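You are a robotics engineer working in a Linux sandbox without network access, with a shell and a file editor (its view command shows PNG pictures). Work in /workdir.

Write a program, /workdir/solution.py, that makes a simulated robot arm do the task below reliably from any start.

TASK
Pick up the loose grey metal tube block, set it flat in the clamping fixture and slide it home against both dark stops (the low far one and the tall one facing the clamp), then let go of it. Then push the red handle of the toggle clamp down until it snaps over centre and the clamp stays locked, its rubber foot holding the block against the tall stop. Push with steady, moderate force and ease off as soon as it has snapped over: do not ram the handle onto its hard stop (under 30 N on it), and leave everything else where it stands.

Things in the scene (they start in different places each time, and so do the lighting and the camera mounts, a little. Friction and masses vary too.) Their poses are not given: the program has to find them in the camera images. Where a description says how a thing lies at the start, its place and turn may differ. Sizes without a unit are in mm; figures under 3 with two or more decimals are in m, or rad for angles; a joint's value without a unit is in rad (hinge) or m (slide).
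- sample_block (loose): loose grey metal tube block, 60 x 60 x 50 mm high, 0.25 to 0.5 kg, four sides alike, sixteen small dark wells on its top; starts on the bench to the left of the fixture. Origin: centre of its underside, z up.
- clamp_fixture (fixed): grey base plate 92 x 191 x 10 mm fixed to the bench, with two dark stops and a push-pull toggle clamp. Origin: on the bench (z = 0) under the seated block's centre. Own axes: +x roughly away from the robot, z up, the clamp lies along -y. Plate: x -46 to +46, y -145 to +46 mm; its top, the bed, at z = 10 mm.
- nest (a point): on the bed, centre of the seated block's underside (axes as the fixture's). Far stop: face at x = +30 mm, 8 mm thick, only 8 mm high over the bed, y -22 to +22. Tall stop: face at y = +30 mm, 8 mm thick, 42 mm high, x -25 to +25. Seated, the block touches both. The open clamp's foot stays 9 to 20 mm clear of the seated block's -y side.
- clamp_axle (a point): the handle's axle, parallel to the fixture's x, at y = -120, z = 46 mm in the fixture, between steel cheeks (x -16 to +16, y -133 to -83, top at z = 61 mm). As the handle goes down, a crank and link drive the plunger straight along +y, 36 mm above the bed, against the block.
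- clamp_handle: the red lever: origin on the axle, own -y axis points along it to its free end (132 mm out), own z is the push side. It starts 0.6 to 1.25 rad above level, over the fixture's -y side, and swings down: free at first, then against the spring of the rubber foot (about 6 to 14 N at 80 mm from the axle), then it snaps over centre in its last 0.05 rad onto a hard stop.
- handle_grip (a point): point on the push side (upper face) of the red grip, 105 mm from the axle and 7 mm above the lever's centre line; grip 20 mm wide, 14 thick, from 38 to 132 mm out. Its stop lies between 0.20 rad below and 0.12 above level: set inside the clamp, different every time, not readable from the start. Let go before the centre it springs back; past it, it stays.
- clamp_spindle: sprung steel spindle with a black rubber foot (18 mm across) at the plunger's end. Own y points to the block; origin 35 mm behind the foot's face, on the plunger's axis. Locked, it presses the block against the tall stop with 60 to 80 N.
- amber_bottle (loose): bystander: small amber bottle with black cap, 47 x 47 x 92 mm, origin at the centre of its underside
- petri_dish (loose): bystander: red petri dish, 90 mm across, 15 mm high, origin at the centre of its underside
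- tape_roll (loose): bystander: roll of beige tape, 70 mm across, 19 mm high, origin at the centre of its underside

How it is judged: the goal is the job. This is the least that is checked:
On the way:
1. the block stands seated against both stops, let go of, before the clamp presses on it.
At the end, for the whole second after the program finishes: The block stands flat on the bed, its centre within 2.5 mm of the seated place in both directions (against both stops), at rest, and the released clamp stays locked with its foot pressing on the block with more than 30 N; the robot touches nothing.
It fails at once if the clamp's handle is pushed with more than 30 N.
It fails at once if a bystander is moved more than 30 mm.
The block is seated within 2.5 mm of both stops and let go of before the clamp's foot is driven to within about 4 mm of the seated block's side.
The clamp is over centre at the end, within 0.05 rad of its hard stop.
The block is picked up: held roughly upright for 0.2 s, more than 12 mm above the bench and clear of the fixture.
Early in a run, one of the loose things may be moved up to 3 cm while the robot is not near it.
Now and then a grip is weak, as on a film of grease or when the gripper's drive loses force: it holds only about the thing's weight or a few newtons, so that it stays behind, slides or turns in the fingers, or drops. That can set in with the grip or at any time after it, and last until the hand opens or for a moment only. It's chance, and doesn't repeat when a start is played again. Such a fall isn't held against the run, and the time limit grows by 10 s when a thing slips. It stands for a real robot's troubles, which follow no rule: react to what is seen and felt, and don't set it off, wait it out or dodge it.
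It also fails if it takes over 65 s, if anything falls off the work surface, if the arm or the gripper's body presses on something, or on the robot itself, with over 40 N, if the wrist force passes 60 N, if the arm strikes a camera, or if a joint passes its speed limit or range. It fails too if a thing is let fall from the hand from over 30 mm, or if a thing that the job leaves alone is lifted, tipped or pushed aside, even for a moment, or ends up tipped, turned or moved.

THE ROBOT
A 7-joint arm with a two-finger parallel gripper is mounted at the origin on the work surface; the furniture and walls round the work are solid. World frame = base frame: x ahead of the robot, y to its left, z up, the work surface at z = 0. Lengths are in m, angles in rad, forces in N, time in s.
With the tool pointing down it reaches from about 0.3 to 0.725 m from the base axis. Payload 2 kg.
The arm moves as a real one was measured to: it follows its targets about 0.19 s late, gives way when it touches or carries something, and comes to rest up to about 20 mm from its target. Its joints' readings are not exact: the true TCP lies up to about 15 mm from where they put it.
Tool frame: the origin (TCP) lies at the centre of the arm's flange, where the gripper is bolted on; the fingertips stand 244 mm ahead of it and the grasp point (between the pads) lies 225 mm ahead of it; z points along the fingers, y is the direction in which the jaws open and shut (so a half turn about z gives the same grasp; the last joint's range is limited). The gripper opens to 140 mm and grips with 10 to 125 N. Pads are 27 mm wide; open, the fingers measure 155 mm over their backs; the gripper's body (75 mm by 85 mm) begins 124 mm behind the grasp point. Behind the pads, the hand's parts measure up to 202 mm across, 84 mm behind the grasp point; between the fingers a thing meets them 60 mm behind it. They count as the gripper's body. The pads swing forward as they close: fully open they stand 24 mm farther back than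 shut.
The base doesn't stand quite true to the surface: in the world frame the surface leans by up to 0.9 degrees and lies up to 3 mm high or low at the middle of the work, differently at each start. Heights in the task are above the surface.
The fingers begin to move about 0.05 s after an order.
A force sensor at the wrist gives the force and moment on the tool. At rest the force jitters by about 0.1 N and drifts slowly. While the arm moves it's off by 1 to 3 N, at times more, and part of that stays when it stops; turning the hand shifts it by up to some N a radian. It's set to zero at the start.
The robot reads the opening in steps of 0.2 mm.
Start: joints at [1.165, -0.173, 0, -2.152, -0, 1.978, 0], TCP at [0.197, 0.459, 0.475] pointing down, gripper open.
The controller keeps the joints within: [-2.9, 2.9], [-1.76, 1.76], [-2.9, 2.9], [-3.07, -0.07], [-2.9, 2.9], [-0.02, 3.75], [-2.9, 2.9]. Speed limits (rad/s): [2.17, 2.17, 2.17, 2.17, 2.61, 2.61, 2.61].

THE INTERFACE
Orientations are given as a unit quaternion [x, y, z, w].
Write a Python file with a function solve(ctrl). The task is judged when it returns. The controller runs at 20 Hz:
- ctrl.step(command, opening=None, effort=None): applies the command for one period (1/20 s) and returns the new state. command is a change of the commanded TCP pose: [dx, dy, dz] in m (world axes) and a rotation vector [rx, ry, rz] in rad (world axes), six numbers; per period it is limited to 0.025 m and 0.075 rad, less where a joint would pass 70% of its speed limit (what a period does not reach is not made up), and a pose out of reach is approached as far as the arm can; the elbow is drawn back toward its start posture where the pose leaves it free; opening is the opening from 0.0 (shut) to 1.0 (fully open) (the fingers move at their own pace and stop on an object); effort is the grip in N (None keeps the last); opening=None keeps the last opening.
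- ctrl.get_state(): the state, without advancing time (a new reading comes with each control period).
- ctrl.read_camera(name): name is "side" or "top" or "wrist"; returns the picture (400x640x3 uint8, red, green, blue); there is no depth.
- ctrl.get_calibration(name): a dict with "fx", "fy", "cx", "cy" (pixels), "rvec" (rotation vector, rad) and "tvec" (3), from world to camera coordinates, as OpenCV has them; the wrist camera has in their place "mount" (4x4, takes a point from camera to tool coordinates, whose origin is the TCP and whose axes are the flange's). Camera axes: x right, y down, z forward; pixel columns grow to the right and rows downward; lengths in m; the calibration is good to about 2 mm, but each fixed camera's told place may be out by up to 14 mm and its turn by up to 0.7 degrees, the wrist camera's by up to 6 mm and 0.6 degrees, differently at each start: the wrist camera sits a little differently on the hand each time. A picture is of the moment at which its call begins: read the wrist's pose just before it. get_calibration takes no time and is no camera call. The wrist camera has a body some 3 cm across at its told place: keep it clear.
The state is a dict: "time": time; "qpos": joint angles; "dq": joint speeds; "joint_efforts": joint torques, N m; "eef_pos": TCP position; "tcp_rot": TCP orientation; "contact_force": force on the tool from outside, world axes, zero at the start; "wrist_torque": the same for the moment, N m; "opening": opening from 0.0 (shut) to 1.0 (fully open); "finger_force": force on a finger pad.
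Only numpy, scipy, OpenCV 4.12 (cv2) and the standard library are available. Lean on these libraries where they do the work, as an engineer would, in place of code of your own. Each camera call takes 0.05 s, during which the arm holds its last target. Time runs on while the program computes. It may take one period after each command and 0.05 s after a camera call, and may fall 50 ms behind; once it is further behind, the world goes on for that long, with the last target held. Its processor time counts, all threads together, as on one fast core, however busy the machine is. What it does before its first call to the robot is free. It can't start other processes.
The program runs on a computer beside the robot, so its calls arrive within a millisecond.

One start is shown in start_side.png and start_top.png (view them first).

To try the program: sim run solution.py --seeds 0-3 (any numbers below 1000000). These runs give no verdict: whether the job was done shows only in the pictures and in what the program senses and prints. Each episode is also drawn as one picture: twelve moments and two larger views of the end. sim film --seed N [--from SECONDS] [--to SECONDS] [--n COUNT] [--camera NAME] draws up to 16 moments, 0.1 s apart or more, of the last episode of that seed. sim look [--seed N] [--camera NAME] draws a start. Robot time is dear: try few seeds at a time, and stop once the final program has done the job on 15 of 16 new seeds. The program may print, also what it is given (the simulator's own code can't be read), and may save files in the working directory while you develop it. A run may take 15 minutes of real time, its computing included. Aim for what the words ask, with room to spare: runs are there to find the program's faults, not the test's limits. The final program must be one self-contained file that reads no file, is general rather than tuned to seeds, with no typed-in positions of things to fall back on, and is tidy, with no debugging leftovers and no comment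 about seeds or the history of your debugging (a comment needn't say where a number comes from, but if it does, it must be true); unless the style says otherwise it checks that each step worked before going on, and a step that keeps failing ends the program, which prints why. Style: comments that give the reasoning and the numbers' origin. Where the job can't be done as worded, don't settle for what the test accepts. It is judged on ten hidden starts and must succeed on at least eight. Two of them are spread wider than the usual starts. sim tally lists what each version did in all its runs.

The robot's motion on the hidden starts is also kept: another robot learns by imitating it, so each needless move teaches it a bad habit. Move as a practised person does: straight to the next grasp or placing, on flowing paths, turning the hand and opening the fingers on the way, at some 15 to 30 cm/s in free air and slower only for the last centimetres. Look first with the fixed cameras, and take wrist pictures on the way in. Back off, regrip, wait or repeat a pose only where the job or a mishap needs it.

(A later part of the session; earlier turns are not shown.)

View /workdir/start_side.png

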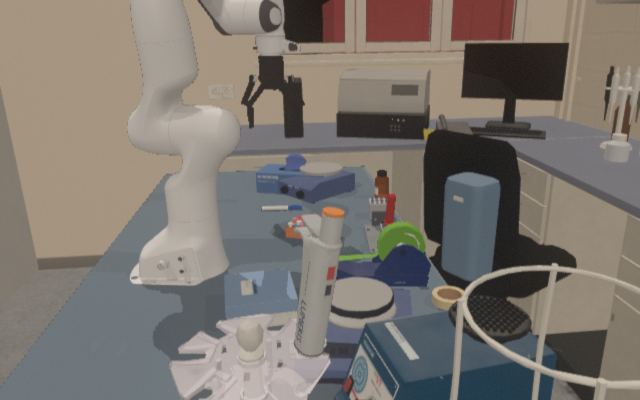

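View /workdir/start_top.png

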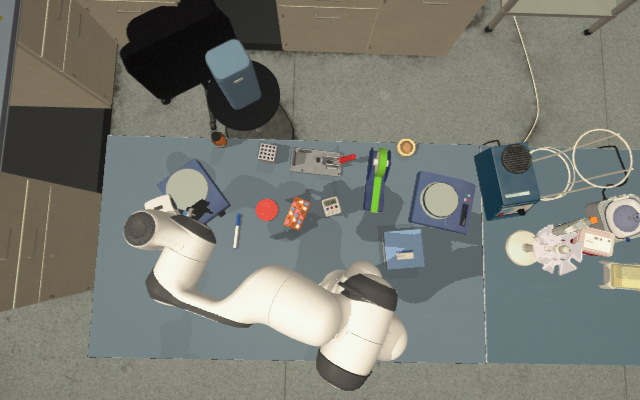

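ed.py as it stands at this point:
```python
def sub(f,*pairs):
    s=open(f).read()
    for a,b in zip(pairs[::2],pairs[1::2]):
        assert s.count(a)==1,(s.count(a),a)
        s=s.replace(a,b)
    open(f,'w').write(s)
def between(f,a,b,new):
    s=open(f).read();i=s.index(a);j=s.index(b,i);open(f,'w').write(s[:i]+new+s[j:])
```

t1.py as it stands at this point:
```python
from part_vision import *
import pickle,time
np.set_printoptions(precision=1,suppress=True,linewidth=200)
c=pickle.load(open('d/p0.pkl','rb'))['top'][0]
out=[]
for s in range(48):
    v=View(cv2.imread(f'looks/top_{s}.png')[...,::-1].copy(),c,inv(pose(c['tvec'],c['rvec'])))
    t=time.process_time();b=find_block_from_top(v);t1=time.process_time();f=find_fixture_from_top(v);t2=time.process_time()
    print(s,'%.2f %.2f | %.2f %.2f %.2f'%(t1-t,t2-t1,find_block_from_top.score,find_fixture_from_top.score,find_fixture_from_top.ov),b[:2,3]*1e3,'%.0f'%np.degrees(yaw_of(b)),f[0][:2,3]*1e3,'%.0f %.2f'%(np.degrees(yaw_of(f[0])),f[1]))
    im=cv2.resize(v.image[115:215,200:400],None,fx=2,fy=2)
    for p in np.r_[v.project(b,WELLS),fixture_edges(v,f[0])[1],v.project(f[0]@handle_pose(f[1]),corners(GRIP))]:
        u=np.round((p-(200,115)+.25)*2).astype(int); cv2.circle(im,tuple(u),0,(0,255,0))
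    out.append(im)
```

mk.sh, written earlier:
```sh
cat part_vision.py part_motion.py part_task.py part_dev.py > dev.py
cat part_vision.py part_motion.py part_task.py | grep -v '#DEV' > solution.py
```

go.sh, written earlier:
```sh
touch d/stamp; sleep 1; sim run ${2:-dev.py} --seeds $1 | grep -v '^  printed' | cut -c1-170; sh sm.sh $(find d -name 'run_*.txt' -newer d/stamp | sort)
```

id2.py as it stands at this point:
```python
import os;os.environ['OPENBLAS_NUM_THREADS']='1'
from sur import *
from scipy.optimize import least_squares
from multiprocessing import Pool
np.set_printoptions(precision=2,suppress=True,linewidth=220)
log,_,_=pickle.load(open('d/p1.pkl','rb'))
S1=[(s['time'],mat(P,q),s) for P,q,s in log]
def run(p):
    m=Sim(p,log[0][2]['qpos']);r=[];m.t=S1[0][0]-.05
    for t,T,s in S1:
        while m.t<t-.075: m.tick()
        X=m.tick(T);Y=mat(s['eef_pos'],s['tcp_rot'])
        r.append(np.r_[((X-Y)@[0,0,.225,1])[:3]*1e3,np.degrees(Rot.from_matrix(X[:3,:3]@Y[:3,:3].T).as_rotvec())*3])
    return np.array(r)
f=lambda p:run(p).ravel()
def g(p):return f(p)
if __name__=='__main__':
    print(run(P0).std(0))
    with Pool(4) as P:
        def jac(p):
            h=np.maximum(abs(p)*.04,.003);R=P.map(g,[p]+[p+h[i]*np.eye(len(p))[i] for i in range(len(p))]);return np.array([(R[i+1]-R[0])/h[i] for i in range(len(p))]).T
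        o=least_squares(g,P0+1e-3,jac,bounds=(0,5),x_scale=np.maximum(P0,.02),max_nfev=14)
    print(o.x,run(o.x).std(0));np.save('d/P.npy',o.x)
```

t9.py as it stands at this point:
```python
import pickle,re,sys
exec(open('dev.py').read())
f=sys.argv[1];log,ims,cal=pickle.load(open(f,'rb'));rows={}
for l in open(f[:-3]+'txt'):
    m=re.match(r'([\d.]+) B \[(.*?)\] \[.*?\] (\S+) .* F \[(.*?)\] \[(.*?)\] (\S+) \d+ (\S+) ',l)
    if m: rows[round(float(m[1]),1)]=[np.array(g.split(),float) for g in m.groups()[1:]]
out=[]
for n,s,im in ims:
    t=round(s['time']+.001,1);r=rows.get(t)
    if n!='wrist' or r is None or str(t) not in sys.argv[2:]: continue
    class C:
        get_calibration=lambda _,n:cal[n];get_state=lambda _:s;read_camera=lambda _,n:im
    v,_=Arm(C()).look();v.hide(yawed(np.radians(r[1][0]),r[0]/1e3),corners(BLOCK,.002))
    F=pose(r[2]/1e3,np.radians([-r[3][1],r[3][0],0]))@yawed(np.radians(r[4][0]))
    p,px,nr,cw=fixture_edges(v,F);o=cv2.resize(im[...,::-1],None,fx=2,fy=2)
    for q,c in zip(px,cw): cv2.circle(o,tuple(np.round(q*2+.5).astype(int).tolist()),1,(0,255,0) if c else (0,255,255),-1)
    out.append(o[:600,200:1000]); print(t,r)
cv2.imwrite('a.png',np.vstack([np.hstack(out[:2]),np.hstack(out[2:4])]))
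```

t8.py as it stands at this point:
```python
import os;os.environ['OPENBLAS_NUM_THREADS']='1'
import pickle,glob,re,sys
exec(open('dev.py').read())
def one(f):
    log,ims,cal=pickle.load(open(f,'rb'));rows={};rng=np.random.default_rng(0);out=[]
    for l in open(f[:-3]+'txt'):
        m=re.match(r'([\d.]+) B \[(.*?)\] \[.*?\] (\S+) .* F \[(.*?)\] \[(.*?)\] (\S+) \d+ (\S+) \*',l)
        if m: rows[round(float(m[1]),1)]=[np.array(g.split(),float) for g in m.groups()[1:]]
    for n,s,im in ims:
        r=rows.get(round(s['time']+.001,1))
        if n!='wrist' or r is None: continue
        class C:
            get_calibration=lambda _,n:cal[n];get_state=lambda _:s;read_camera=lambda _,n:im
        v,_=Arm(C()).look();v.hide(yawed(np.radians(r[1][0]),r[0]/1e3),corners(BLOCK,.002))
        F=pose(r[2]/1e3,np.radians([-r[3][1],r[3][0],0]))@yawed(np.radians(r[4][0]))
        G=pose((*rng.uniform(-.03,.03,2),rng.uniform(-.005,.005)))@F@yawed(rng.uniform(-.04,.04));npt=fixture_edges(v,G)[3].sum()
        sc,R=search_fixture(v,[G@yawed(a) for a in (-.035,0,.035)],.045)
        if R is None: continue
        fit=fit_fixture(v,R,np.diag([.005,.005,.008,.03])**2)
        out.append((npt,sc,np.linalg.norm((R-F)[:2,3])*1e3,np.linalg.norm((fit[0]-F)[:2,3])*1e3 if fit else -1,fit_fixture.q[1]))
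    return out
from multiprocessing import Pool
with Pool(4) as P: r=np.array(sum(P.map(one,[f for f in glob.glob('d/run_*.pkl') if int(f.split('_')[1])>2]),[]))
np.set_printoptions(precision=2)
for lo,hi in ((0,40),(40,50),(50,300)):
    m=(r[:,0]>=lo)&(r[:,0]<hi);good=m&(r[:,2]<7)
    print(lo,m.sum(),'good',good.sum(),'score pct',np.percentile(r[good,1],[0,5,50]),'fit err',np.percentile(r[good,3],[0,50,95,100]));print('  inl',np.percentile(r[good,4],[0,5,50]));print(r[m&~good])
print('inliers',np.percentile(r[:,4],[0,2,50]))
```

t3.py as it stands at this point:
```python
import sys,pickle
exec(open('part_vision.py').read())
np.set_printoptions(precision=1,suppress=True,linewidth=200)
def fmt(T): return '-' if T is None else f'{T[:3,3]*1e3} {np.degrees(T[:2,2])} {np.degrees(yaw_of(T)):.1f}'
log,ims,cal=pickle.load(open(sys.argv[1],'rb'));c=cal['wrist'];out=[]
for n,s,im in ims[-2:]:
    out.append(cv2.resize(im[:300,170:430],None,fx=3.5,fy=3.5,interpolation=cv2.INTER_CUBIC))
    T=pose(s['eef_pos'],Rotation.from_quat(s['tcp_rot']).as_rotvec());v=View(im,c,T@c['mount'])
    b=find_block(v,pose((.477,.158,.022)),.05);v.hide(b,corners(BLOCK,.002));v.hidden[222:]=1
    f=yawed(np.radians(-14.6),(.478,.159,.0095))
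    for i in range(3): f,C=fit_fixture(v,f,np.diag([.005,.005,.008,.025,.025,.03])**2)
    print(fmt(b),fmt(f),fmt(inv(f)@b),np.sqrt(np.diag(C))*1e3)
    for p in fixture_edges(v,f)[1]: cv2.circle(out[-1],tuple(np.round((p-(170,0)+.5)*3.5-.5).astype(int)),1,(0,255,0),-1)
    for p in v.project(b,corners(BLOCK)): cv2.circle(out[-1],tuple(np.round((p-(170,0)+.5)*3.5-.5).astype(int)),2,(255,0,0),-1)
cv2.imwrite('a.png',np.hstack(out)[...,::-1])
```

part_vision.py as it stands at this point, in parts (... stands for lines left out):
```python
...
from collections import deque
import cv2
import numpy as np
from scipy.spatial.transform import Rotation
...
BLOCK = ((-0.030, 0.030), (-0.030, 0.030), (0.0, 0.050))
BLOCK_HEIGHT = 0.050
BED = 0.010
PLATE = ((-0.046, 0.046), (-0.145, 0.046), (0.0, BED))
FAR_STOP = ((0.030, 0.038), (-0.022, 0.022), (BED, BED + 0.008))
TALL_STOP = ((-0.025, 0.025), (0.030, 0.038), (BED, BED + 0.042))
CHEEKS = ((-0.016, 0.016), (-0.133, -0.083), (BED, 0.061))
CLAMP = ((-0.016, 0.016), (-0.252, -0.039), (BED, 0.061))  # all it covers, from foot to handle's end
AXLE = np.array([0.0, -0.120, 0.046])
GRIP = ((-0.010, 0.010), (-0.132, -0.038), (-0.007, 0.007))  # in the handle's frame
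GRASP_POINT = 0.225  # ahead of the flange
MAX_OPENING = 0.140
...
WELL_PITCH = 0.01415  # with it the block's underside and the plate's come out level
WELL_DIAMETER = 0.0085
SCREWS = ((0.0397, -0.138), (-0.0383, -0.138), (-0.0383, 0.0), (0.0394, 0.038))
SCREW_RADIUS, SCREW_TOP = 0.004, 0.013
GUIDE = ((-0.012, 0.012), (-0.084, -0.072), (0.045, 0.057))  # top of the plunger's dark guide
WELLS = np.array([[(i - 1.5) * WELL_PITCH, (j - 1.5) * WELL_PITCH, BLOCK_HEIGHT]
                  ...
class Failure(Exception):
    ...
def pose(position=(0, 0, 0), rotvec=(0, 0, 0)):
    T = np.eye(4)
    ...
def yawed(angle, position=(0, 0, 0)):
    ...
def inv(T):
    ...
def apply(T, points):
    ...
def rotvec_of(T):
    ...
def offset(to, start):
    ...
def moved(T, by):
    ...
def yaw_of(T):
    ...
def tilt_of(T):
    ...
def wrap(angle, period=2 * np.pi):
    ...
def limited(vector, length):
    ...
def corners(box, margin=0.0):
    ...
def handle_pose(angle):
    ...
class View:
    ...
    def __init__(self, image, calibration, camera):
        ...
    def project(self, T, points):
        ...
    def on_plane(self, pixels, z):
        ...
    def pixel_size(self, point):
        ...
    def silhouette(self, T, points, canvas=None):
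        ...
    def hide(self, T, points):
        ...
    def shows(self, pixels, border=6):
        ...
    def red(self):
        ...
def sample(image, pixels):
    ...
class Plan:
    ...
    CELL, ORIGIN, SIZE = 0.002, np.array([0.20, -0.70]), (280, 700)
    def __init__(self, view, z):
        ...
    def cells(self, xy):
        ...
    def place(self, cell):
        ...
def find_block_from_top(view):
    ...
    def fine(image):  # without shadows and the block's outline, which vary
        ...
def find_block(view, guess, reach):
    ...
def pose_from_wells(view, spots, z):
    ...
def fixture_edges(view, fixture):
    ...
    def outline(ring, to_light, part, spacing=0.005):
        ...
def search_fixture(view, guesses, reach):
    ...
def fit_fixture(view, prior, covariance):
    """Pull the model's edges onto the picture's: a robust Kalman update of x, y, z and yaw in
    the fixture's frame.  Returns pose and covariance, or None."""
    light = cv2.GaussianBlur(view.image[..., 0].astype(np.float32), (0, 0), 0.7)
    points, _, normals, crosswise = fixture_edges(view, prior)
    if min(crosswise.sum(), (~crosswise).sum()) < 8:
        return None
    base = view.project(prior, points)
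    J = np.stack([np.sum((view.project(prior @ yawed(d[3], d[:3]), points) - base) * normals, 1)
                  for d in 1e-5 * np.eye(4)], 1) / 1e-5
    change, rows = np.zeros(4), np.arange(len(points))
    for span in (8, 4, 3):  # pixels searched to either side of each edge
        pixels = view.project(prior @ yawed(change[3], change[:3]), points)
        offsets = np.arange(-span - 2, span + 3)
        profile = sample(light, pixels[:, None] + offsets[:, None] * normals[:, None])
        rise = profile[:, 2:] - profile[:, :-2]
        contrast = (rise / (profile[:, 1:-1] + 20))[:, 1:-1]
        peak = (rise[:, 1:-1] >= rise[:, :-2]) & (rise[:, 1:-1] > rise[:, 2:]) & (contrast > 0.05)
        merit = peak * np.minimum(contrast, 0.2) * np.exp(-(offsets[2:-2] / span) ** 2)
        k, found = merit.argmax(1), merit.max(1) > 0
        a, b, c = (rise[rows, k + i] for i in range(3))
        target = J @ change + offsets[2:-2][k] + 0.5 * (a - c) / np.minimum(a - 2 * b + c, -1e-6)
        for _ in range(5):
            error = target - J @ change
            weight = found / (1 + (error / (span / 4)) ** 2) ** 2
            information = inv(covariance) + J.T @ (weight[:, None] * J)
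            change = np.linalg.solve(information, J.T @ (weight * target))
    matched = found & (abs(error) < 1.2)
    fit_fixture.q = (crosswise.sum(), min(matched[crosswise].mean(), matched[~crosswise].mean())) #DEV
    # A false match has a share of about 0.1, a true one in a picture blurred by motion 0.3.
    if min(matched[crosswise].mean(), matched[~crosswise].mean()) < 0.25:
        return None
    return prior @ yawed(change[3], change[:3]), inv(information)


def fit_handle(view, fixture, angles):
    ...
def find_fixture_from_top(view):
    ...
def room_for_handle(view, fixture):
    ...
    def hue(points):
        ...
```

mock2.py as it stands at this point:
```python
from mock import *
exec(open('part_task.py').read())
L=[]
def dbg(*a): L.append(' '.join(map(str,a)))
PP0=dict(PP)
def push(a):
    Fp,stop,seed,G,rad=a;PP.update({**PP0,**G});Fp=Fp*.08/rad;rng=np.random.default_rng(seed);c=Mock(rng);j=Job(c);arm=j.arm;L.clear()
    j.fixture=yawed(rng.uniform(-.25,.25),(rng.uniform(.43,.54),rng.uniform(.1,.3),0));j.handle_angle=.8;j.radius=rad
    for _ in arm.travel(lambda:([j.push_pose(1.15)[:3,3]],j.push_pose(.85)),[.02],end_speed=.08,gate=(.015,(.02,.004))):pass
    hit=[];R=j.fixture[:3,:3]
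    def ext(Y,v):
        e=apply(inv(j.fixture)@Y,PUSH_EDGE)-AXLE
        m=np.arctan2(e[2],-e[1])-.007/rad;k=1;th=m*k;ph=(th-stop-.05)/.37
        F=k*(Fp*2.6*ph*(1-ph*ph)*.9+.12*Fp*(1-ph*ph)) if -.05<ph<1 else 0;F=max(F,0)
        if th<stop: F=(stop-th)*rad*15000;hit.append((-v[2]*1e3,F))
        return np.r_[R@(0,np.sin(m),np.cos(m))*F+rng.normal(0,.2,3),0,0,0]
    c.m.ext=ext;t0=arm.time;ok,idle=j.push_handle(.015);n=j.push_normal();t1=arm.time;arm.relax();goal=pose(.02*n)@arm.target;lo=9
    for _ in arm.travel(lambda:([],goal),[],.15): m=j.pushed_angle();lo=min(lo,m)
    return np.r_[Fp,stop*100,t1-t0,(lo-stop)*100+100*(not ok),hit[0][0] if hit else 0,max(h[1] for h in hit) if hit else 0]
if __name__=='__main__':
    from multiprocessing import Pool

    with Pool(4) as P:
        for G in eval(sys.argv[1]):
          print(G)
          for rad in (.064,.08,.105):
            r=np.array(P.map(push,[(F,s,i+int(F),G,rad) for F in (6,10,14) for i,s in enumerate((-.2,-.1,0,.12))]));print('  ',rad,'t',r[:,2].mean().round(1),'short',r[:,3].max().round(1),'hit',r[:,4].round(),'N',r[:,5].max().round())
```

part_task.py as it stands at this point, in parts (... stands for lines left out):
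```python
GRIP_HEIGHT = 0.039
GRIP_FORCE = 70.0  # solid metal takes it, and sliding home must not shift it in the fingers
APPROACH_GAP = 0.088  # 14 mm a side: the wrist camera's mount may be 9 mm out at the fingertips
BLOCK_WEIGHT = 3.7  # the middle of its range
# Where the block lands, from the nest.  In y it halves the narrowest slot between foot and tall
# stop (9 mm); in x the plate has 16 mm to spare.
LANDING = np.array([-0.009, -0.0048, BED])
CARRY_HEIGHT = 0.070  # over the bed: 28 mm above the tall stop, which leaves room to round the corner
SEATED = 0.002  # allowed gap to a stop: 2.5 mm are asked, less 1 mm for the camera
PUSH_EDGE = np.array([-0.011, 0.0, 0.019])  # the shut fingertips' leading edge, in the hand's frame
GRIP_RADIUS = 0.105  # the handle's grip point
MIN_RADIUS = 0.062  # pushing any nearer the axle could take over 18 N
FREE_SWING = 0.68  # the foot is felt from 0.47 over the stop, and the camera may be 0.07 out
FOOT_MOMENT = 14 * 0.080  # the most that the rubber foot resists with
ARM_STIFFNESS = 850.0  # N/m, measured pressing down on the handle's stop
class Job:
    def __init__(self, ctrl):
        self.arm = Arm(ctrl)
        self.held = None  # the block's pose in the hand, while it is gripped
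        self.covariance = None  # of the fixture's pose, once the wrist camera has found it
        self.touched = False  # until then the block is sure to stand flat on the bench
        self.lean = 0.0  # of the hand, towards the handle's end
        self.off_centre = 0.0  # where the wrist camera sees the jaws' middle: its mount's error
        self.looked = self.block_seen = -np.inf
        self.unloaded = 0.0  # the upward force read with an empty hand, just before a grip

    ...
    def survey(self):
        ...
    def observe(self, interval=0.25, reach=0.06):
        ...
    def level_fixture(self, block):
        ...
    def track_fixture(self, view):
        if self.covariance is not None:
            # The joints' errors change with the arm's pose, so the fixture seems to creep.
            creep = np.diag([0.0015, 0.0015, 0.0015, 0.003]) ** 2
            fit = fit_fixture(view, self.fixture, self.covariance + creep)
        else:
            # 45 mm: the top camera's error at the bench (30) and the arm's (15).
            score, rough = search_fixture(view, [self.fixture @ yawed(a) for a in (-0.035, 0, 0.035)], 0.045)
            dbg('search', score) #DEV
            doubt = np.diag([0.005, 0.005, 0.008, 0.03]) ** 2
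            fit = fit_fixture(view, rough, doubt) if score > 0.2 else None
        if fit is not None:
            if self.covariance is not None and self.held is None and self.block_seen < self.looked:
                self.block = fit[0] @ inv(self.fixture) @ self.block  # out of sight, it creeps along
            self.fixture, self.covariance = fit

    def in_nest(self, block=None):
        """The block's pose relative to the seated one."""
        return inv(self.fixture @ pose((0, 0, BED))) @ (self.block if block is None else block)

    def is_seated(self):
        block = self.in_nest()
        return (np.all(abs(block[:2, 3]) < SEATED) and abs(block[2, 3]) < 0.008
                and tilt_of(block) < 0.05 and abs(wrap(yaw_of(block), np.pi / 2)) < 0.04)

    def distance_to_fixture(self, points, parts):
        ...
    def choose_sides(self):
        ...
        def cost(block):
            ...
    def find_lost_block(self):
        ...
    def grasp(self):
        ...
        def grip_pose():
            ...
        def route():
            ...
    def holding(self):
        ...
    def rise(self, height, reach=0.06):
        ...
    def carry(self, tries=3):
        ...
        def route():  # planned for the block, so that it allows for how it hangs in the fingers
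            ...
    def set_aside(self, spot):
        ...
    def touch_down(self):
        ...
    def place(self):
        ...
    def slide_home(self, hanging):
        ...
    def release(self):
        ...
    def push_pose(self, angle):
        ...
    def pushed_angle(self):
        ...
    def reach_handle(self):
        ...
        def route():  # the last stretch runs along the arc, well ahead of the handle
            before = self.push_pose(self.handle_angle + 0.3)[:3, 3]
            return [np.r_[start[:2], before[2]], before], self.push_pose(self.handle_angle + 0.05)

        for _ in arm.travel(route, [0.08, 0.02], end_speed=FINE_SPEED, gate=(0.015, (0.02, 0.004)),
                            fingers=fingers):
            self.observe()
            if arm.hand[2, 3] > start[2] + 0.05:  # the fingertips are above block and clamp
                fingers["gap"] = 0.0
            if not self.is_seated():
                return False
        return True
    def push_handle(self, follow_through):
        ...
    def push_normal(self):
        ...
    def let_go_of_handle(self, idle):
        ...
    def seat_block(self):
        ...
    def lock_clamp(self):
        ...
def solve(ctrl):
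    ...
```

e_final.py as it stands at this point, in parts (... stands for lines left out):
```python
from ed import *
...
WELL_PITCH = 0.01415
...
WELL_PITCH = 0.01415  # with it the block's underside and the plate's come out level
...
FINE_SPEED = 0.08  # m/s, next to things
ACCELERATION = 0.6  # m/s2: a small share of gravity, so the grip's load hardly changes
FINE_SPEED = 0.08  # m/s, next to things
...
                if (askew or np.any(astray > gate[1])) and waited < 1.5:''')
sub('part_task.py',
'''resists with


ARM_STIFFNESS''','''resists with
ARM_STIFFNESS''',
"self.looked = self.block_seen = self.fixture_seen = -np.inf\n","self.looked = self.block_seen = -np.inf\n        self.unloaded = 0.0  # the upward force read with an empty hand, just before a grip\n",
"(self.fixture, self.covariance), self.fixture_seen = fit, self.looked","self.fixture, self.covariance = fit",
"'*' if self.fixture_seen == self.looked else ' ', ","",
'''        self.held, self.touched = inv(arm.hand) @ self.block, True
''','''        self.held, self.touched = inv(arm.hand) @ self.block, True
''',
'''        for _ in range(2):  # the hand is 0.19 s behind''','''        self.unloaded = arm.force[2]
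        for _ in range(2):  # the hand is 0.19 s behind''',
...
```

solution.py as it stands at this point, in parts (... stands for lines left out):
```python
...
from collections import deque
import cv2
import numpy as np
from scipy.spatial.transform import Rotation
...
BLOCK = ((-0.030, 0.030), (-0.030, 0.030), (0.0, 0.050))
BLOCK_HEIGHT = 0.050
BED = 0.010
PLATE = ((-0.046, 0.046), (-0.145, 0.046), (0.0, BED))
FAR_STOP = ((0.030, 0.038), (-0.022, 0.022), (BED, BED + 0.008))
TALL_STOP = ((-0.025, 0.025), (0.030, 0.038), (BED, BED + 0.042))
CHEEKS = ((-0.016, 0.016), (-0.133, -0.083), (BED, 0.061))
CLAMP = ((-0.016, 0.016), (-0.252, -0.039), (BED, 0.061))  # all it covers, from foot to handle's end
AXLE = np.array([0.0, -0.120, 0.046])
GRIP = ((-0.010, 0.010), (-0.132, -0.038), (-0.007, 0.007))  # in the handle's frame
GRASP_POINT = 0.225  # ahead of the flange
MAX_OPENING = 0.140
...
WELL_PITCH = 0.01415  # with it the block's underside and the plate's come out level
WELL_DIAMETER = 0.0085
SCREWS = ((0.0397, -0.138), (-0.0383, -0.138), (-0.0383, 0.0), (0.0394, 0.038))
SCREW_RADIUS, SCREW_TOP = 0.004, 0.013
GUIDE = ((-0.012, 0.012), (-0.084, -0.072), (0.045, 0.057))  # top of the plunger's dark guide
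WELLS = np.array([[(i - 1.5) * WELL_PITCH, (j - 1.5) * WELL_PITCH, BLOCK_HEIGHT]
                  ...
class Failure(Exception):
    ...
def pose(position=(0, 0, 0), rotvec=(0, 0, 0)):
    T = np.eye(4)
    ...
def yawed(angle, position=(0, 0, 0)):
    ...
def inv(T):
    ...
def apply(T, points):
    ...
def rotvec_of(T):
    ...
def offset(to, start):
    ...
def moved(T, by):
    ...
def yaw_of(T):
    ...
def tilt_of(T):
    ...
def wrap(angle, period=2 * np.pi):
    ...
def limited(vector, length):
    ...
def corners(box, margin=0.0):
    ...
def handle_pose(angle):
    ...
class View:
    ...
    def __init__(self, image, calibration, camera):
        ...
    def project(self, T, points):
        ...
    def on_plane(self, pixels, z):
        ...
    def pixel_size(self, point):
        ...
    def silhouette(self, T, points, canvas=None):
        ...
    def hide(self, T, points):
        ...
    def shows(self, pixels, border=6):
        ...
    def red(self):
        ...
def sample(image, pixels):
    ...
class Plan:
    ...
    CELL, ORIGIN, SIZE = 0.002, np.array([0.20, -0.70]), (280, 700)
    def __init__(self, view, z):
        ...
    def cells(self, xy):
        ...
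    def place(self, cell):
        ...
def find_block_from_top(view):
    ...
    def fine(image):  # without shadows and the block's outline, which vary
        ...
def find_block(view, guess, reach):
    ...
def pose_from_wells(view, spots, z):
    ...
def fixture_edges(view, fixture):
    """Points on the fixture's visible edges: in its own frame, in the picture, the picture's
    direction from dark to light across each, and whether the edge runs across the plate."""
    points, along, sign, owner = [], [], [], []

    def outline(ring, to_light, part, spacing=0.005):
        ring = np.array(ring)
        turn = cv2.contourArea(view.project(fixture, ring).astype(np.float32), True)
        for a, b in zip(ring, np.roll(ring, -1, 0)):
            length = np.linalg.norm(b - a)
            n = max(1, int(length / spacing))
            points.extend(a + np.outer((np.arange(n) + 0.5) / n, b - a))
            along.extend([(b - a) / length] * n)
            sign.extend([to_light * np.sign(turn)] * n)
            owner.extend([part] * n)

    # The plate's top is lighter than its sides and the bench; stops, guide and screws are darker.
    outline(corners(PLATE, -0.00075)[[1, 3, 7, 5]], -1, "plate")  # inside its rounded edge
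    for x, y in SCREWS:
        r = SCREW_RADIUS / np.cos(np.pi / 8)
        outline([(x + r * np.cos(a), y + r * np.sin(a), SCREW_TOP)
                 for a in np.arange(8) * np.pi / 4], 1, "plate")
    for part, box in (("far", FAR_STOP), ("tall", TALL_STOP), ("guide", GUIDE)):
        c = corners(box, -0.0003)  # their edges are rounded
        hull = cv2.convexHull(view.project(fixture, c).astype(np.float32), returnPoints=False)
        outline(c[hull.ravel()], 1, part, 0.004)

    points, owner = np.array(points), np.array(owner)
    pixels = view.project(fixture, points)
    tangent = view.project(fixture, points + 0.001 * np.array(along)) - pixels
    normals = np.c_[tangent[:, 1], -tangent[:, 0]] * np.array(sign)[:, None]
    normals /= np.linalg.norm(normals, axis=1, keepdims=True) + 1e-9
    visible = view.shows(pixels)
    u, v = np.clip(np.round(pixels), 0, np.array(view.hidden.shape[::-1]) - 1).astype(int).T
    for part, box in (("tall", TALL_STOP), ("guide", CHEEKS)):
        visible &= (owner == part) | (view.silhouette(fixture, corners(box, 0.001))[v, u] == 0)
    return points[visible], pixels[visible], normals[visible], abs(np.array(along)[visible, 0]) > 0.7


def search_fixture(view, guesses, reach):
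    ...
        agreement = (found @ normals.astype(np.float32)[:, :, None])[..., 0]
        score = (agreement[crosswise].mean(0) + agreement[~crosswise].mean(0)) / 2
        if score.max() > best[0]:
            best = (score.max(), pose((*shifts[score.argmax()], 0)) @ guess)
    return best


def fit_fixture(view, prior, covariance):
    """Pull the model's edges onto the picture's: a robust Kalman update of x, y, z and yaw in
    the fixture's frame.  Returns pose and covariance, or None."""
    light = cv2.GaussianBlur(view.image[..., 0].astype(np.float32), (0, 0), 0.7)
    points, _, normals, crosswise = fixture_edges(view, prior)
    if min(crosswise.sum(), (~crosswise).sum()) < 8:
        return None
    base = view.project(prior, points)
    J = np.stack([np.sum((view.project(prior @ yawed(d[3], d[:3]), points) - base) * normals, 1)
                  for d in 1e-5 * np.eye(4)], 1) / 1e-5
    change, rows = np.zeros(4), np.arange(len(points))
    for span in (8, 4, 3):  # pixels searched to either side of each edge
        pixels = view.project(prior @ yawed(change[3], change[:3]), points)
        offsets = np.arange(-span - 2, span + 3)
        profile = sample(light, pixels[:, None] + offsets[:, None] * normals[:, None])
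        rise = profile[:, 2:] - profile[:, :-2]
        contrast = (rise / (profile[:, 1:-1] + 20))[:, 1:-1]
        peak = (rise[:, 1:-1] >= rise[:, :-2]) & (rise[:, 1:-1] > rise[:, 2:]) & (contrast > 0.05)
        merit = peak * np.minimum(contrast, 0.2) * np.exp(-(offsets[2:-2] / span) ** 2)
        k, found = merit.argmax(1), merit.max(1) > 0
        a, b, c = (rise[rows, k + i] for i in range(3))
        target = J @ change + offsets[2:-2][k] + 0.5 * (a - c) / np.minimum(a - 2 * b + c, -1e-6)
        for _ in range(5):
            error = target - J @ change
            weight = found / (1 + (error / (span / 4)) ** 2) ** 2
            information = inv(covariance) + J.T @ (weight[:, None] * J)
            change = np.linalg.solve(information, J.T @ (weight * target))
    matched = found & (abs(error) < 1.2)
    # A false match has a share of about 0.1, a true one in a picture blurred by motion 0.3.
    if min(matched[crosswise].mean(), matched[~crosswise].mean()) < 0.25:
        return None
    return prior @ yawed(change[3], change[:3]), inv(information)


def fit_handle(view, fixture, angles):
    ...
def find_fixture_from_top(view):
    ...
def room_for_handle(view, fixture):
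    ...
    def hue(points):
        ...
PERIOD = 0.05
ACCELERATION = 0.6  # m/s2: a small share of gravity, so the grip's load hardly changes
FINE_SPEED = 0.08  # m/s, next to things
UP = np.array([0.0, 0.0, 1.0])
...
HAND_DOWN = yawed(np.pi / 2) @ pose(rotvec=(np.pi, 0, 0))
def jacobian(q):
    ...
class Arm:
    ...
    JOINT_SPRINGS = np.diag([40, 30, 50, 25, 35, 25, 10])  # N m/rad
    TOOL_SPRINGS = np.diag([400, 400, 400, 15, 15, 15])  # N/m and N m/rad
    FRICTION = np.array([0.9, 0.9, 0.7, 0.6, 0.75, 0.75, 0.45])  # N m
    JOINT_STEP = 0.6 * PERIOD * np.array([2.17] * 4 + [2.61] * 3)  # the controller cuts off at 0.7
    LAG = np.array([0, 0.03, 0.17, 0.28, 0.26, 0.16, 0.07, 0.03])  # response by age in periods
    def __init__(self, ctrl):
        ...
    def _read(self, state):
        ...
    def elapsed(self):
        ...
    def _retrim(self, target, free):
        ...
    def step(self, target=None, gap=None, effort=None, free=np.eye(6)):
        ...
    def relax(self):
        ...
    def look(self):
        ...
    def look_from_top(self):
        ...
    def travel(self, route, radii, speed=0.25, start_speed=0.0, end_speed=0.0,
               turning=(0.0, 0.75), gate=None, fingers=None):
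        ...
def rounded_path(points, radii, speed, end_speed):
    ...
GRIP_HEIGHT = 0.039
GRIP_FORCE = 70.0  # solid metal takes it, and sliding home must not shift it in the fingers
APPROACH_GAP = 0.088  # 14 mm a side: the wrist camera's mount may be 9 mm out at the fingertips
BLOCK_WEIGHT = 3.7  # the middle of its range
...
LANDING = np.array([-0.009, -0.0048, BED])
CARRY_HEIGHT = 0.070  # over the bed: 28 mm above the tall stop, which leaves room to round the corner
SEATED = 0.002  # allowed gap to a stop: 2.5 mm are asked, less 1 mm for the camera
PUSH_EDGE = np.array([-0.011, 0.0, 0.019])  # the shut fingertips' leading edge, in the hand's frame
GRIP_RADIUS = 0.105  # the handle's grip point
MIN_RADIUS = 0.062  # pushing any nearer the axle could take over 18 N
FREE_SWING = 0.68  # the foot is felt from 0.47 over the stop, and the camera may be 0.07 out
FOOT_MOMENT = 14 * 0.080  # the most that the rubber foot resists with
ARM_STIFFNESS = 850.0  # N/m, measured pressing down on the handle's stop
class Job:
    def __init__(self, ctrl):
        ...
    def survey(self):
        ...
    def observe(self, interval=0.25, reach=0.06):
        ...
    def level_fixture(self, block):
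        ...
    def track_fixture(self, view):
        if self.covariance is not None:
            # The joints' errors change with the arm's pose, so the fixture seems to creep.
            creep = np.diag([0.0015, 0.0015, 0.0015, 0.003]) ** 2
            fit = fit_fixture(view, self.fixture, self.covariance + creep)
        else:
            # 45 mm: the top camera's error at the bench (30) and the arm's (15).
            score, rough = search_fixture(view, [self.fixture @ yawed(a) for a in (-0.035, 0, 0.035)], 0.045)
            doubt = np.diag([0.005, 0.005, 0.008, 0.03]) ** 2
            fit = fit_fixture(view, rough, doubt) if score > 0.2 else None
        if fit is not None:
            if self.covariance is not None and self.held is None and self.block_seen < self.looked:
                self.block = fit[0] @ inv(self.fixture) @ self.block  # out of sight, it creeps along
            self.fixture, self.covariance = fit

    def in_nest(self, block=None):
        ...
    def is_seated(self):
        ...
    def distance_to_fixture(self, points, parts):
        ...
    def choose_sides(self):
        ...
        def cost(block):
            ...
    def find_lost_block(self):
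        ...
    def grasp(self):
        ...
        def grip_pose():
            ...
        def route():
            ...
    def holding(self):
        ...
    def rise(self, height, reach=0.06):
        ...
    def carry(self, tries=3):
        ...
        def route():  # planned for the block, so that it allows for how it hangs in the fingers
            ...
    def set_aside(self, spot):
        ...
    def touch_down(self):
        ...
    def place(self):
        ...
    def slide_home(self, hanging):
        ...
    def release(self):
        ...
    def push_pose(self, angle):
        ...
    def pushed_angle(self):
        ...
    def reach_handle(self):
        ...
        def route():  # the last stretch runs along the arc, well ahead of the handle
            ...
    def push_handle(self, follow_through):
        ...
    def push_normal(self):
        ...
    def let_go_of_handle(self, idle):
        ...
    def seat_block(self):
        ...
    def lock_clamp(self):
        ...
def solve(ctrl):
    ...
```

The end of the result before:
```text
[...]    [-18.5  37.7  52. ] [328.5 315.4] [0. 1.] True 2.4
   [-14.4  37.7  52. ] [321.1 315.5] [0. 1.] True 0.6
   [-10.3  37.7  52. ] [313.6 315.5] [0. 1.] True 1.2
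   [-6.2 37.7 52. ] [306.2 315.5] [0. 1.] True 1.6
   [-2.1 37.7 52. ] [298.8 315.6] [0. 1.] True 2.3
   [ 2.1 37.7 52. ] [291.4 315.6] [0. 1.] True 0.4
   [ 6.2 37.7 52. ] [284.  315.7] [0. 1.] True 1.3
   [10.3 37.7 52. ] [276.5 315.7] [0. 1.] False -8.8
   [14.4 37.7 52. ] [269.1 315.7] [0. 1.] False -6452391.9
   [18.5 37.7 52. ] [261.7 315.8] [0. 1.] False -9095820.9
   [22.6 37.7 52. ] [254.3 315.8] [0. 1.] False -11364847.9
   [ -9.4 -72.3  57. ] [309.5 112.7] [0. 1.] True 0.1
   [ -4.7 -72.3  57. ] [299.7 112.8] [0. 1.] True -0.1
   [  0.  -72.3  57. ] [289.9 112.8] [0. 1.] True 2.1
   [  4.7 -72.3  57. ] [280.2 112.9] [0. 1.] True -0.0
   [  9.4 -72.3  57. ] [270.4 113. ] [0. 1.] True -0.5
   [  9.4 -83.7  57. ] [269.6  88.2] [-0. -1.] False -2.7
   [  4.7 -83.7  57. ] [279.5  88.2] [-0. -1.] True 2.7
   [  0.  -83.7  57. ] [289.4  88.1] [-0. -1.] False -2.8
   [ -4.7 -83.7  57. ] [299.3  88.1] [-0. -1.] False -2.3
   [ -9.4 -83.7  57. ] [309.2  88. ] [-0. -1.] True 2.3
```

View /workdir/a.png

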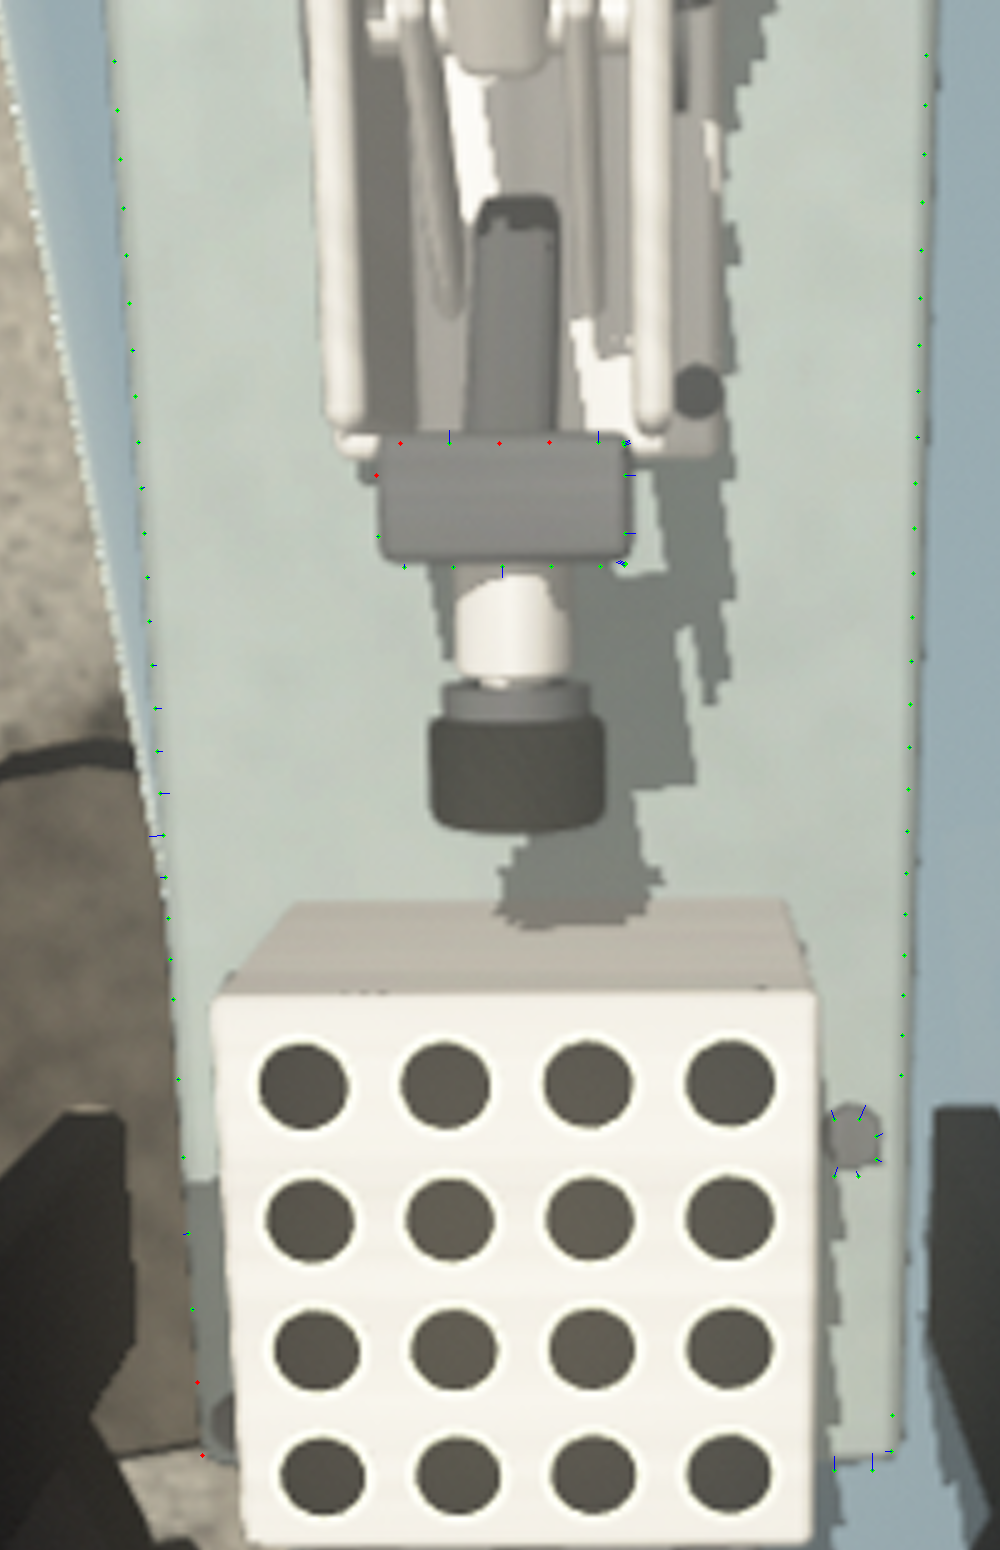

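```bash
cd /workdir && cat > t11.py <<'EOF'
import os;os.environ['OPENBLAS_NUM_THREADS']='1'
import pickle,glob,re,sys
base=open('dev.py').read();exec(base)
def load(f):
    log,ims,cal=pickle.load(open(f,'rb'));rows={};t0=None;txt=open(f[:-3]+'txt').read().split('\n')
    sl=[float(l.split()[0]) for l in txt if ' slide ' in l]
    if not sl: return None
    if '9458' in f: t0,t1=6.1,8.6
    elif not any('letgo' in l for l in txt): return None
    else: t0,t1=sl[-1],99
    for l in txt:
        m=re.match(r'([\d.]+) B \[(.*?)\] \[.*?\] (\S+) .* F \[(.*?)\] \[(.*?)\] (\S+) \d+ (\S+) ',l)
        if m: rows[round(float(m[1])+.001,1)]=[np.array(g.split(),float) for g in m.groups()[1:]]
    out=[]
    for n,s,im in ims:
        t=round(s['time']+.001,1);r=rows.get(t)
        if n!='wrist' or r is None or t>t1 or t<t0-2.2: continue
        class C:
            get_calibration=lambda _,n:cal[n];get_state=lambda _:s;read_camera=lambda _,n:im
        v,_=Arm(C()).look();b=find_block(v,yawed(np.radians(r[1][0]),r[0]/1e3),.03)
        if b is None: continue
        v.hide(b,corners(BLOCK,.002))
        out.append((t>=t0,v,b,pose(r[2]/1e3,np.radians([-r[3][1],r[3][0],0]))@yawed(np.radians(r[4][0]))))
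    return f,out
runs=[r for r in map(load,sorted(f for f in glob.glob('d/run_*.pkl') if int(f.split('_')[1])>2)) if r]
V={'base':[],
 'span12':[("for span in (8, 4, 3)","for span in (14, 8, 4, 3)")],
 'soft':[("(error / (span / 4))","(error / (span / 2))")],
 'soft3':[("(error / (span / 4))","(error / (span / 3))"),("for span in (8, 4, 3)","for span in (12, 6, 4)")],
 'soft12':[("(error / (span / 4))","(error / (span / 2))"),("for span in (8, 4, 3)","for span in (12, 6, 4)")],
 'soft12_3':[("(error / (span / 4))","(error / (span / 2))"),("for span in (8, 4, 3)","for span in (12, 6, 3)")],
 'soft12h':[("(error / (span / 4))","(error / (span / 2))"),("for span in (8, 4, 3)","for span in (12, 6, 4)"),("    visible = view.shows(pixels)\n","    visible = view.shows(pixels) & view.shows(pixels+3*normals)& view.shows(pixels-3*normals)\n")],
}
def go(k):
    s=base
    for a,b in V[k]: assert a in s; s=s.replace(a,b)
    g={};exec(s,g);res=[];rng=np.random.default_rng(0);worst=[]
    for f,fr in runs:
      for noise in (0,.002,.002):
        F=fr[0][3];P=np.diag([.001]*3+[.003])**2
        for seated,v,b,_ in fr:
            fit=g['fit_fixture'](v,F@pose(rng.normal(0,1,3)*noise*(1,1,.5)),P+np.diag([.0015]*3+[.003])**2)
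            if fit: F,P=fit
            e=(inv(F)@b)[:3,3]*1e3-(0,0,10)
            res.append((noise,seated,fit is not None,*e,g['fit_fixture'].q[1]))
            if seated and fit and noise==0 and abs(e[:2]).max()>1.2: worst.append((f[6:-4],e.round(1).tolist()))
    r=np.array(res);o=k
    for nz in (0,.002):
        m=(r[:,0]==nz);s=m&(r[:,1]>0)&(r[:,2]>0)
        o+='\n  fail %d/%d  x %s y %s z %s q %s'%((m&(r[:,2]==0)).sum(),m.sum(),*[np.percentile(r[s,i],[0,5,50,95,100]).round(1) for i in (3,4,5)],np.percentile(r[m,6]*100,[1,5,50]))
    return o+'\n  '+str(worst)
from multiprocessing import Pool
with Pool(4) as P: print('\n'.join(P.map(go,list(V))))
EOF
python3 t11.py
```

```text
base
  fail 5/206  x [-0.8 -0.6 -0.1  0.4  0.6] y [-1.4 -0.9 -0.3  1.2  1.5] z [-2.8 -2.1  0.6  2.1  2.5] q [19.1 29.  68.2]
  fail 51/412  x [-0.8 -0.5 -0.1  0.4  0.7] y [-5.  -1.2 -0.3  1.2  1.7] z [-2.9 -2.3  0.7  2.3  3.2] q [ 0.   7.3 64.3]
  [('27_9458', [-0.5, -1.4, 1.9]), ('27_9458', [-0.6, -1.4, 2.0]), ('27_9458', [-0.5, -1.3, 2.5]), ('5_6371', [0.2, 1.4, -2.0]), ('9_6371', [0.1, 1.3, -2.0]), ('9_6371', [0.3, 1.5, -2.1])]
span12
  fail 6/206  x [-0.7 -0.6 -0.1  0.4  0.6] y [-1.4 -0.9 -0.3  1.2  1.5] z [-2.8 -2.1  0.6  2.1  2.5] q [21.5 29.7 68.7]
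  fail 25/412  x [-0.8 -0.6 -0.1  0.4  0.7] y [-1.5 -1.  -0.2  1.2 10.6] z [-3.  -2.2  0.7  2.4  3.2] q [ 9.4 22.7 65.4]
  [('27_9458', [-0.5, -1.4, 1.9]), ('27_9458', [-0.6, -1.4, 2.0]), ('27_9458', [-0.5, -1.3, 2.5]), ('5_6371', [0.2, 1.4, -2.0]), ('9_6371', [0.1, 1.3, -2.0]), ('9_6371', [0.3, 1.5, -2.1])]
soft
  fail 4/206  x [-0.8 -0.5 -0.1  0.4  0.6] y [-1.4 -0.9 -0.3  0.7  0.9] z [-2.2 -1.3  0.7  1.9  2.6] q [23.3 36.5 72.7]
  fail 22/412  x [-0.8 -0.5 -0.1  0.4  0.6] y [-1.5 -0.9 -0.3  0.9 10.7] z [-2.3 -1.7  0.7  2.1  2.7] q [ 0.5 23.8 71.2]
  [('27_9458', [-0.5, -1.4, 1.6]), ('27_9458', [-0.5, -1.4, 1.6])]
soft3
  fail 5/206  x [-0.8 -0.6 -0.1  0.4  0.6] y [-1.4 -0.9 -0.3  0.8  1. ] z [-2.3 -1.4  0.7  1.9  2.5] q [19.4 32.5 71.4]
  fail 22/412  x [-0.8 -0.6 -0.1  0.4  0.6] y [-1.5 -0.9 -0.3  0.9 10.9] z [-2.4 -1.9  0.7  2.   2.6] q [10.2 23.5 69.4]
  [('27_9458', [-0.5, -1.4, 1.6]), ('27_9458', [-0.5, -1.4, 1.6]), ('27_9458', [-0.5, -1.3, 2.5])]
soft12
  fail 4/206  x [-0.8 -0.5 -0.1  0.4  0.6] y [-1.3 -0.8 -0.4  0.7  0.9] z [-2.  -1.   0.8  1.7  2.1] q [22.  37.1 73.6]
  fail 16/412  x [-0.8 -0.5 -0.1  0.4  0.6] y [-1.4 -0.8 -0.3  0.8 10.8] z [-2.  -1.2  0.8  2.   2.5] q [12.  26.3 73. ]
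  [('27_9458', [-0.5, -1.3, 1.4]), ('27_9458', [-0.5, -1.3, 1.4])]
soft12_3
  fail 5/206  x [-0.8 -0.5 -0.1  0.4  0.6] y [-1.4 -0.8 -0.3  0.7  0.9] z [-2.1 -1.2  0.7  1.9  2.5] q [19.3 35.8 72.7]
  fail 20/412  x [-0.7 -0.5 -0.1  0.4  0.6] y [-1.5 -0.9 -0.3  0.8 10.8] z [-2.3 -1.6  0.8  2.1  2.6] q [12.  25.3 71.7]
  [('27_9458', [-0.4, -1.3, 1.6]), ('27_9458', [-0.5, -1.4, 1.6])]
soft12h
  fail 1/206  x [-0.8 -0.6 -0.1  0.4  0.8] y [-1.1 -1.  -0.4  0.8  1. ] z [-2.  -1.4  0.7  2.2  2.5] q [27.9 38.5 71.4]
  fail 10/412  x [-0.8 -0.6 -0.1  0.4  0.7] y [-1.4 -1.  -0.4  0.8 10.6] z [-2.1 -1.6  0.7  2.2  2.7] q [20.  30.8 72.7]
  []
```

```bash
cd /workdir && python3 - <<'EOF'
from ed import *
sub('part_vision.py',"(error / (span / 4))","(error / (span / 2))",
"for span in (8, 4, 3):  # pixels searched to either side of each edge","for span in (12, 6, 4):  # pixels searched to either side; a fast move shifts the edges by 7",
"    visible = view.shows(pixels)\n","    # Right beside a thing in front, that thing's outline would be taken for the edge.\n    visible = view.shows(pixels + 3 * normals) & view.shows(pixels - 3 * normals)\n")
sub('part_task.py',
"SEATED = 0.002  # allowed gap to a stop: 2.5 mm are asked, less 1 mm for the camera","SEATED = 0.002  # gap to a stop as seen: under the 2.5 mm asked, over the camera's error of 1 mm",
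"self.looked = self.block_seen = -np.inf\n","self.looked = self.block_seen = self.fixture_seen = -np.inf\n",
'''            creep = np.diag([0.0015, 0.0015, 0.0015, 0.003]) ** 2
            fit = fit_fixture(view, self.fixture, self.covariance + creep)''',
'''            self.covariance = self.covariance + np.diag([0.0015, 0.0015, 0.0015, 0.003]) ** 2
            fit = fit_fixture(view, self.fixture, self.covariance)''',
"self.fixture, self.covariance = fit","(self.fixture, self.covariance), self.fixture_seen = fit, self.looked",
"def is_seated(self):","def is_seated(self, slack=0.0):",
"abs(block[:2, 3]) < SEATED)","abs(block[:2, 3]) < SEATED + slack)",
'''            if not self.is_seated():
                return False
        return True''','''            # Has a finger dragged it?  In motion only a picture that shows both can tell, and its
            # blur costs another millimetre.
            if self.block_seen == self.fixture_seen and not self.is_seated(slack=0.001):
                return False
        return True''')
EOF
sh mk.sh; sed -i 's/ \\d+ (\\S+) \\\*/ \\d+ (\\S+) /' t8.py; python3 t8.py; python3 t1.py | tail -8
```

```text
40 0.12 0.30 | 0.86 0.46 0.62 [372. 264.] 10 [511.4 209.8] -14 0.95
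41 0.13 0.28 | 0.90 0.45 0.50 [464. 386.] 0 [505.4 237.2] 4 0.93
42 0.11 0.31 | 0.88 0.47 0.56 [492. 380.] 0 [501.4 220.3] 0 1.10
43 0.12 0.30 | 0.89 0.46 0.64 [426. 340.] -10 [521.4 202. ] 6 0.98
44 0.13 0.61 | 0.90 0.41 0.66 [358. 300.] 25 [436.3 133.8] 8 0.98
45 0.11 0.51 | 0.88 0.39 0.64 [344. 298.] -10 [462.2 149.2] 4 0.98
46 0.10 0.24 | 0.88 0.32 0.63 [414. 398.] 35 [538.2 193.5] 2 0.85
47 0.12 0.33 | 0.90 0.54 0.64 [468. 408.] -5 [523.8 229.5] -10 1.08
multiprocessing.pool.RemoteTraceback: 
"""
Traceback (most recent call last):
  File "/workdir/t8.py", line 20, in one
    out.append((npt,sc,np.linalg.norm((R-F)[:2,3])*1e3,np.linalg.norm((fit[0]-F)[:2,3])*1e3 if fit else -1,fit_fixture.q[1]))
                                                                                                           ^^^^^^^^^^^^^
AttributeError: 'function' object has no attribute 'q'
"""

The above exception was the direct cause of the following exception:

Traceback (most recent call last):
  File "/workdir/t8.py", line 23, in <module>
    with Pool(4) as P: r=np.array(sum(P.map(one,[f for f in glob.glob('d/run_*.pkl') if int(f.split('_')[1])>2]),[]))
                                      ~~~~~^^^^^^^^^^^^^^^^^^^^^^^^^^^^^^^^^^^^^^^^^^^^^^^^^^^^^^^^^^^^^^^^^^^^^
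AttributeError: 'function' object has no attribute 'q'
```

```bash
cd /workdir && sed -i 's/^        fit=fit_fixture(v,R/        fit_fixture.q=(0,0);fit=fit_fixture(v,R/' t8.py; python3 t8.py; python3 t1.py | awk '{print $6}' | sort | head -3;  python3 t1.py | grep -c -i none
```

```text
0 63 good 60 score pct [0.28 0.3  0.54] fit err [0.09 0.41 2.02 2.47]
  inl [0.39 0.46 0.77]
[[37.    0.37 25.76 -1.    0.11]
 [33.    0.3   8.29  0.11  0.75]
 [35.    0.83 20.87 20.69  0.91]]
40 99 good 92 score pct [0.24 0.33 0.56] fit err [-1.    0.39  2.08  5.1 ]
  inl [0.21 0.51 0.8 ]
[[45.    0.15 22.48 -1.    0.  ]
 [44.    0.12 75.19 -1.    0.1 ]
 [45.    0.15 22.48 -1.    0.  ]
 [44.    0.12 75.19 -1.    0.12]
 [42.    0.21 24.91 -1.    0.09]
 [44.    0.39 11.15 12.95  1.  ]
 [48.    0.21 27.38 -1.    0.08]]
50 127 good 116 score pct [0.17 0.24 0.53] fit err [-1.    0.31  3.79 11.03]
  inl [0.23 0.33 0.79]
[[57.    0.27 21.28 -1.    0.08]
 [50.    0.26 27.81 -1.    0.21]
 [59.    0.23 27.66 -1.    0.21]
 [58.    0.2  25.36 -1.    0.1 ]
 [59.    0.24 26.04 -1.    0.1 ]
 [58.    0.23 25.7  -1.    0.09]
 [67.    0.18 27.04 -1.    0.08]
 [51.    0.27 26.08 -1.    0.1 ]
 [54.    0.19 24.84 -1.    0.08]
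 [51.    0.26 27.44 -1.    0.15]
 [51.    0.24 28.79 27.75  1.  ]]
inliers [0.   0.09 0.78]
0.32
0.33
0.35
0
```

```bash
cd /workdir && python3 - <<'EOF'
from ed import *
sub('part_vision.py',"# A false match has a share of about 0.1, a true one in a picture blurred by motion 0.3.","# False matches reach a share of 0.2; true ones have about 0.7, or half that when blurred.",
".mean()) < 0.25:",".mean()) < 0.28:")
EOF
sh mk.sh; sh go.sh 206; f=$(ls -t d/run_*.txt | head -1); grep ' rel ' $f | sed -E 's/B.* ([0-9]+ [0-9]\.[0-9]{2}) .*rel/\1 rel/' | tail -22
```

```text
seed 206: ran (13.82 s, 0.22 s of it while the program computed)
  peaks (forces smoothed over 0.04 s; joint_speed as a share of its limit): {'wrist_N': 8.28, 'joint_speed': 0.42}
    done: the block is seated and the clamp is locked
    d/run_28_9458 end 12.52
seed 206 drawn, picture: /workdir/pics/film_39_206.png
1 run
== d/run_28_9458.txt
top [400. 356.   0.] [ 0. -0.] -25.0 [499.6 202.3  -0. ] [0. 0.] -6.0 0.875 0.105;search 0.0;search 0.0;search 0.0;search 0.656;touch 5.366;letgo -0.044 [-1.6 -0.8 -1.  -0.8] -0.180 0.949;
5.37 slide [8.4 4.9] [0.8 0.6] 5.4 [0. 0.] [False False]
6.02 slide [0.2 0.6] [4.9 4.7] 5.5 [5.2 5.6] [ True  True]
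6.47  -7.3 13 0.46 rel [-0.6 -0.9  2.3] [-0.1  0.3] 0.2
6.72  -7.4 15 0.47 rel [-0.7 -1.   2.6] [-0.1  0.3] 0.2
6.97  -7.5 51 0.29 rel [-0.6  0.6  1.6] [-0.3  0.3] 0.1
peak 6.0: 0.012 -1.1 1.7|0.006 -1.0 1.2|0.002 -1.0 1.4|-0.001 -1.0 0.9|-0.002 -1.0 1.2|-0.005 -1.1 0.9|-0.008 -1.1 1.0|-0.012 -1.1 0.5|-0.018 -1.2 0.3|-0.025 -1.4 0.0|-0.033 -1.7 0.1|-0.039 -1.9 0.0|-0.042 -2.0 0.1|-0.045 -1.9 0.1|
1.82 48 0.85 rel [-117.7  142.8  -11.8] [0.1 0. ] -17.6
2.07 44 0.80 rel [-117.4  142.5  -11.1] [-0.   0.1] -17.6
2.32 35 0.77 rel [-116.8  142.1  -12.1] [-0.   0.1] -17.6
2.57 30 0.90 rel [-116.3  141.9  -12.2] [0.  0.1] -17.6
2.92 28 0.89 rel [-116.2  142.6  -12.6] [-0.3 -0.1] -17.1
3.17 28 0.89 rel [-116.3  142.2  -12.2] [-0.3 -0.1] -17.0
3.42 40 0.78 rel [-116.7  143.4   11.5] [-0.2  0.3] -16.4
3.67 50 0.66 rel [-106.1  131.4   64.9] [-0.1 -0.1] -14.2
3.92 48 0.66 rel [-74.2  90.6  83.8] [-0.1 -0.3] -7.8
4.17 19 0.63 rel [-39.2  34.5  78.6] [0.1 0.2] -1.7
4.42 15 0.33 rel [-16.2   1.2  70.9] [ 0.2 -0.4] -0.1
4.67 18 0.39 rel [-9.4 -5.9 44.8] [-0.1  0.2] 0.1
4.92 14 0.36 rel [-10.   -5.3  22. ] [0.1 0.2] 0.1
5.32 22 0.36 rel [-8.8 -5.7  1.9] [0.1 0.3] 0.1
5.72 10 0.40 rel [-6.1 -0.8  2.2] [-0.2 -0. ] 0.2
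6.22 13 0.38 rel [-0.6 -1.1  2.4] [-0.2  0.5] 0.1
6.47 13 0.46 rel [-0.6 -0.9  2.3] [-0.1  0.3] 0.2
6.72 15 0.47 rel [-0.7 -1.   2.6] [-0.1  0.3] 0.2
6.97 51 0.29 rel [-0.6  0.6  1.6] [-0.3  0.3] 0.1
7.22 36 0.42 rel [-0.6  0.6  1.6] [-0.3  0.3] 0.1
7.47 26 0.73 rel [-0.6  0.6  1.6] [-0.3  0.3] 0.1
7.72 25 0.76 rel [-0.6  0.6  1.6] [-0.3  0.3] 0.1
```

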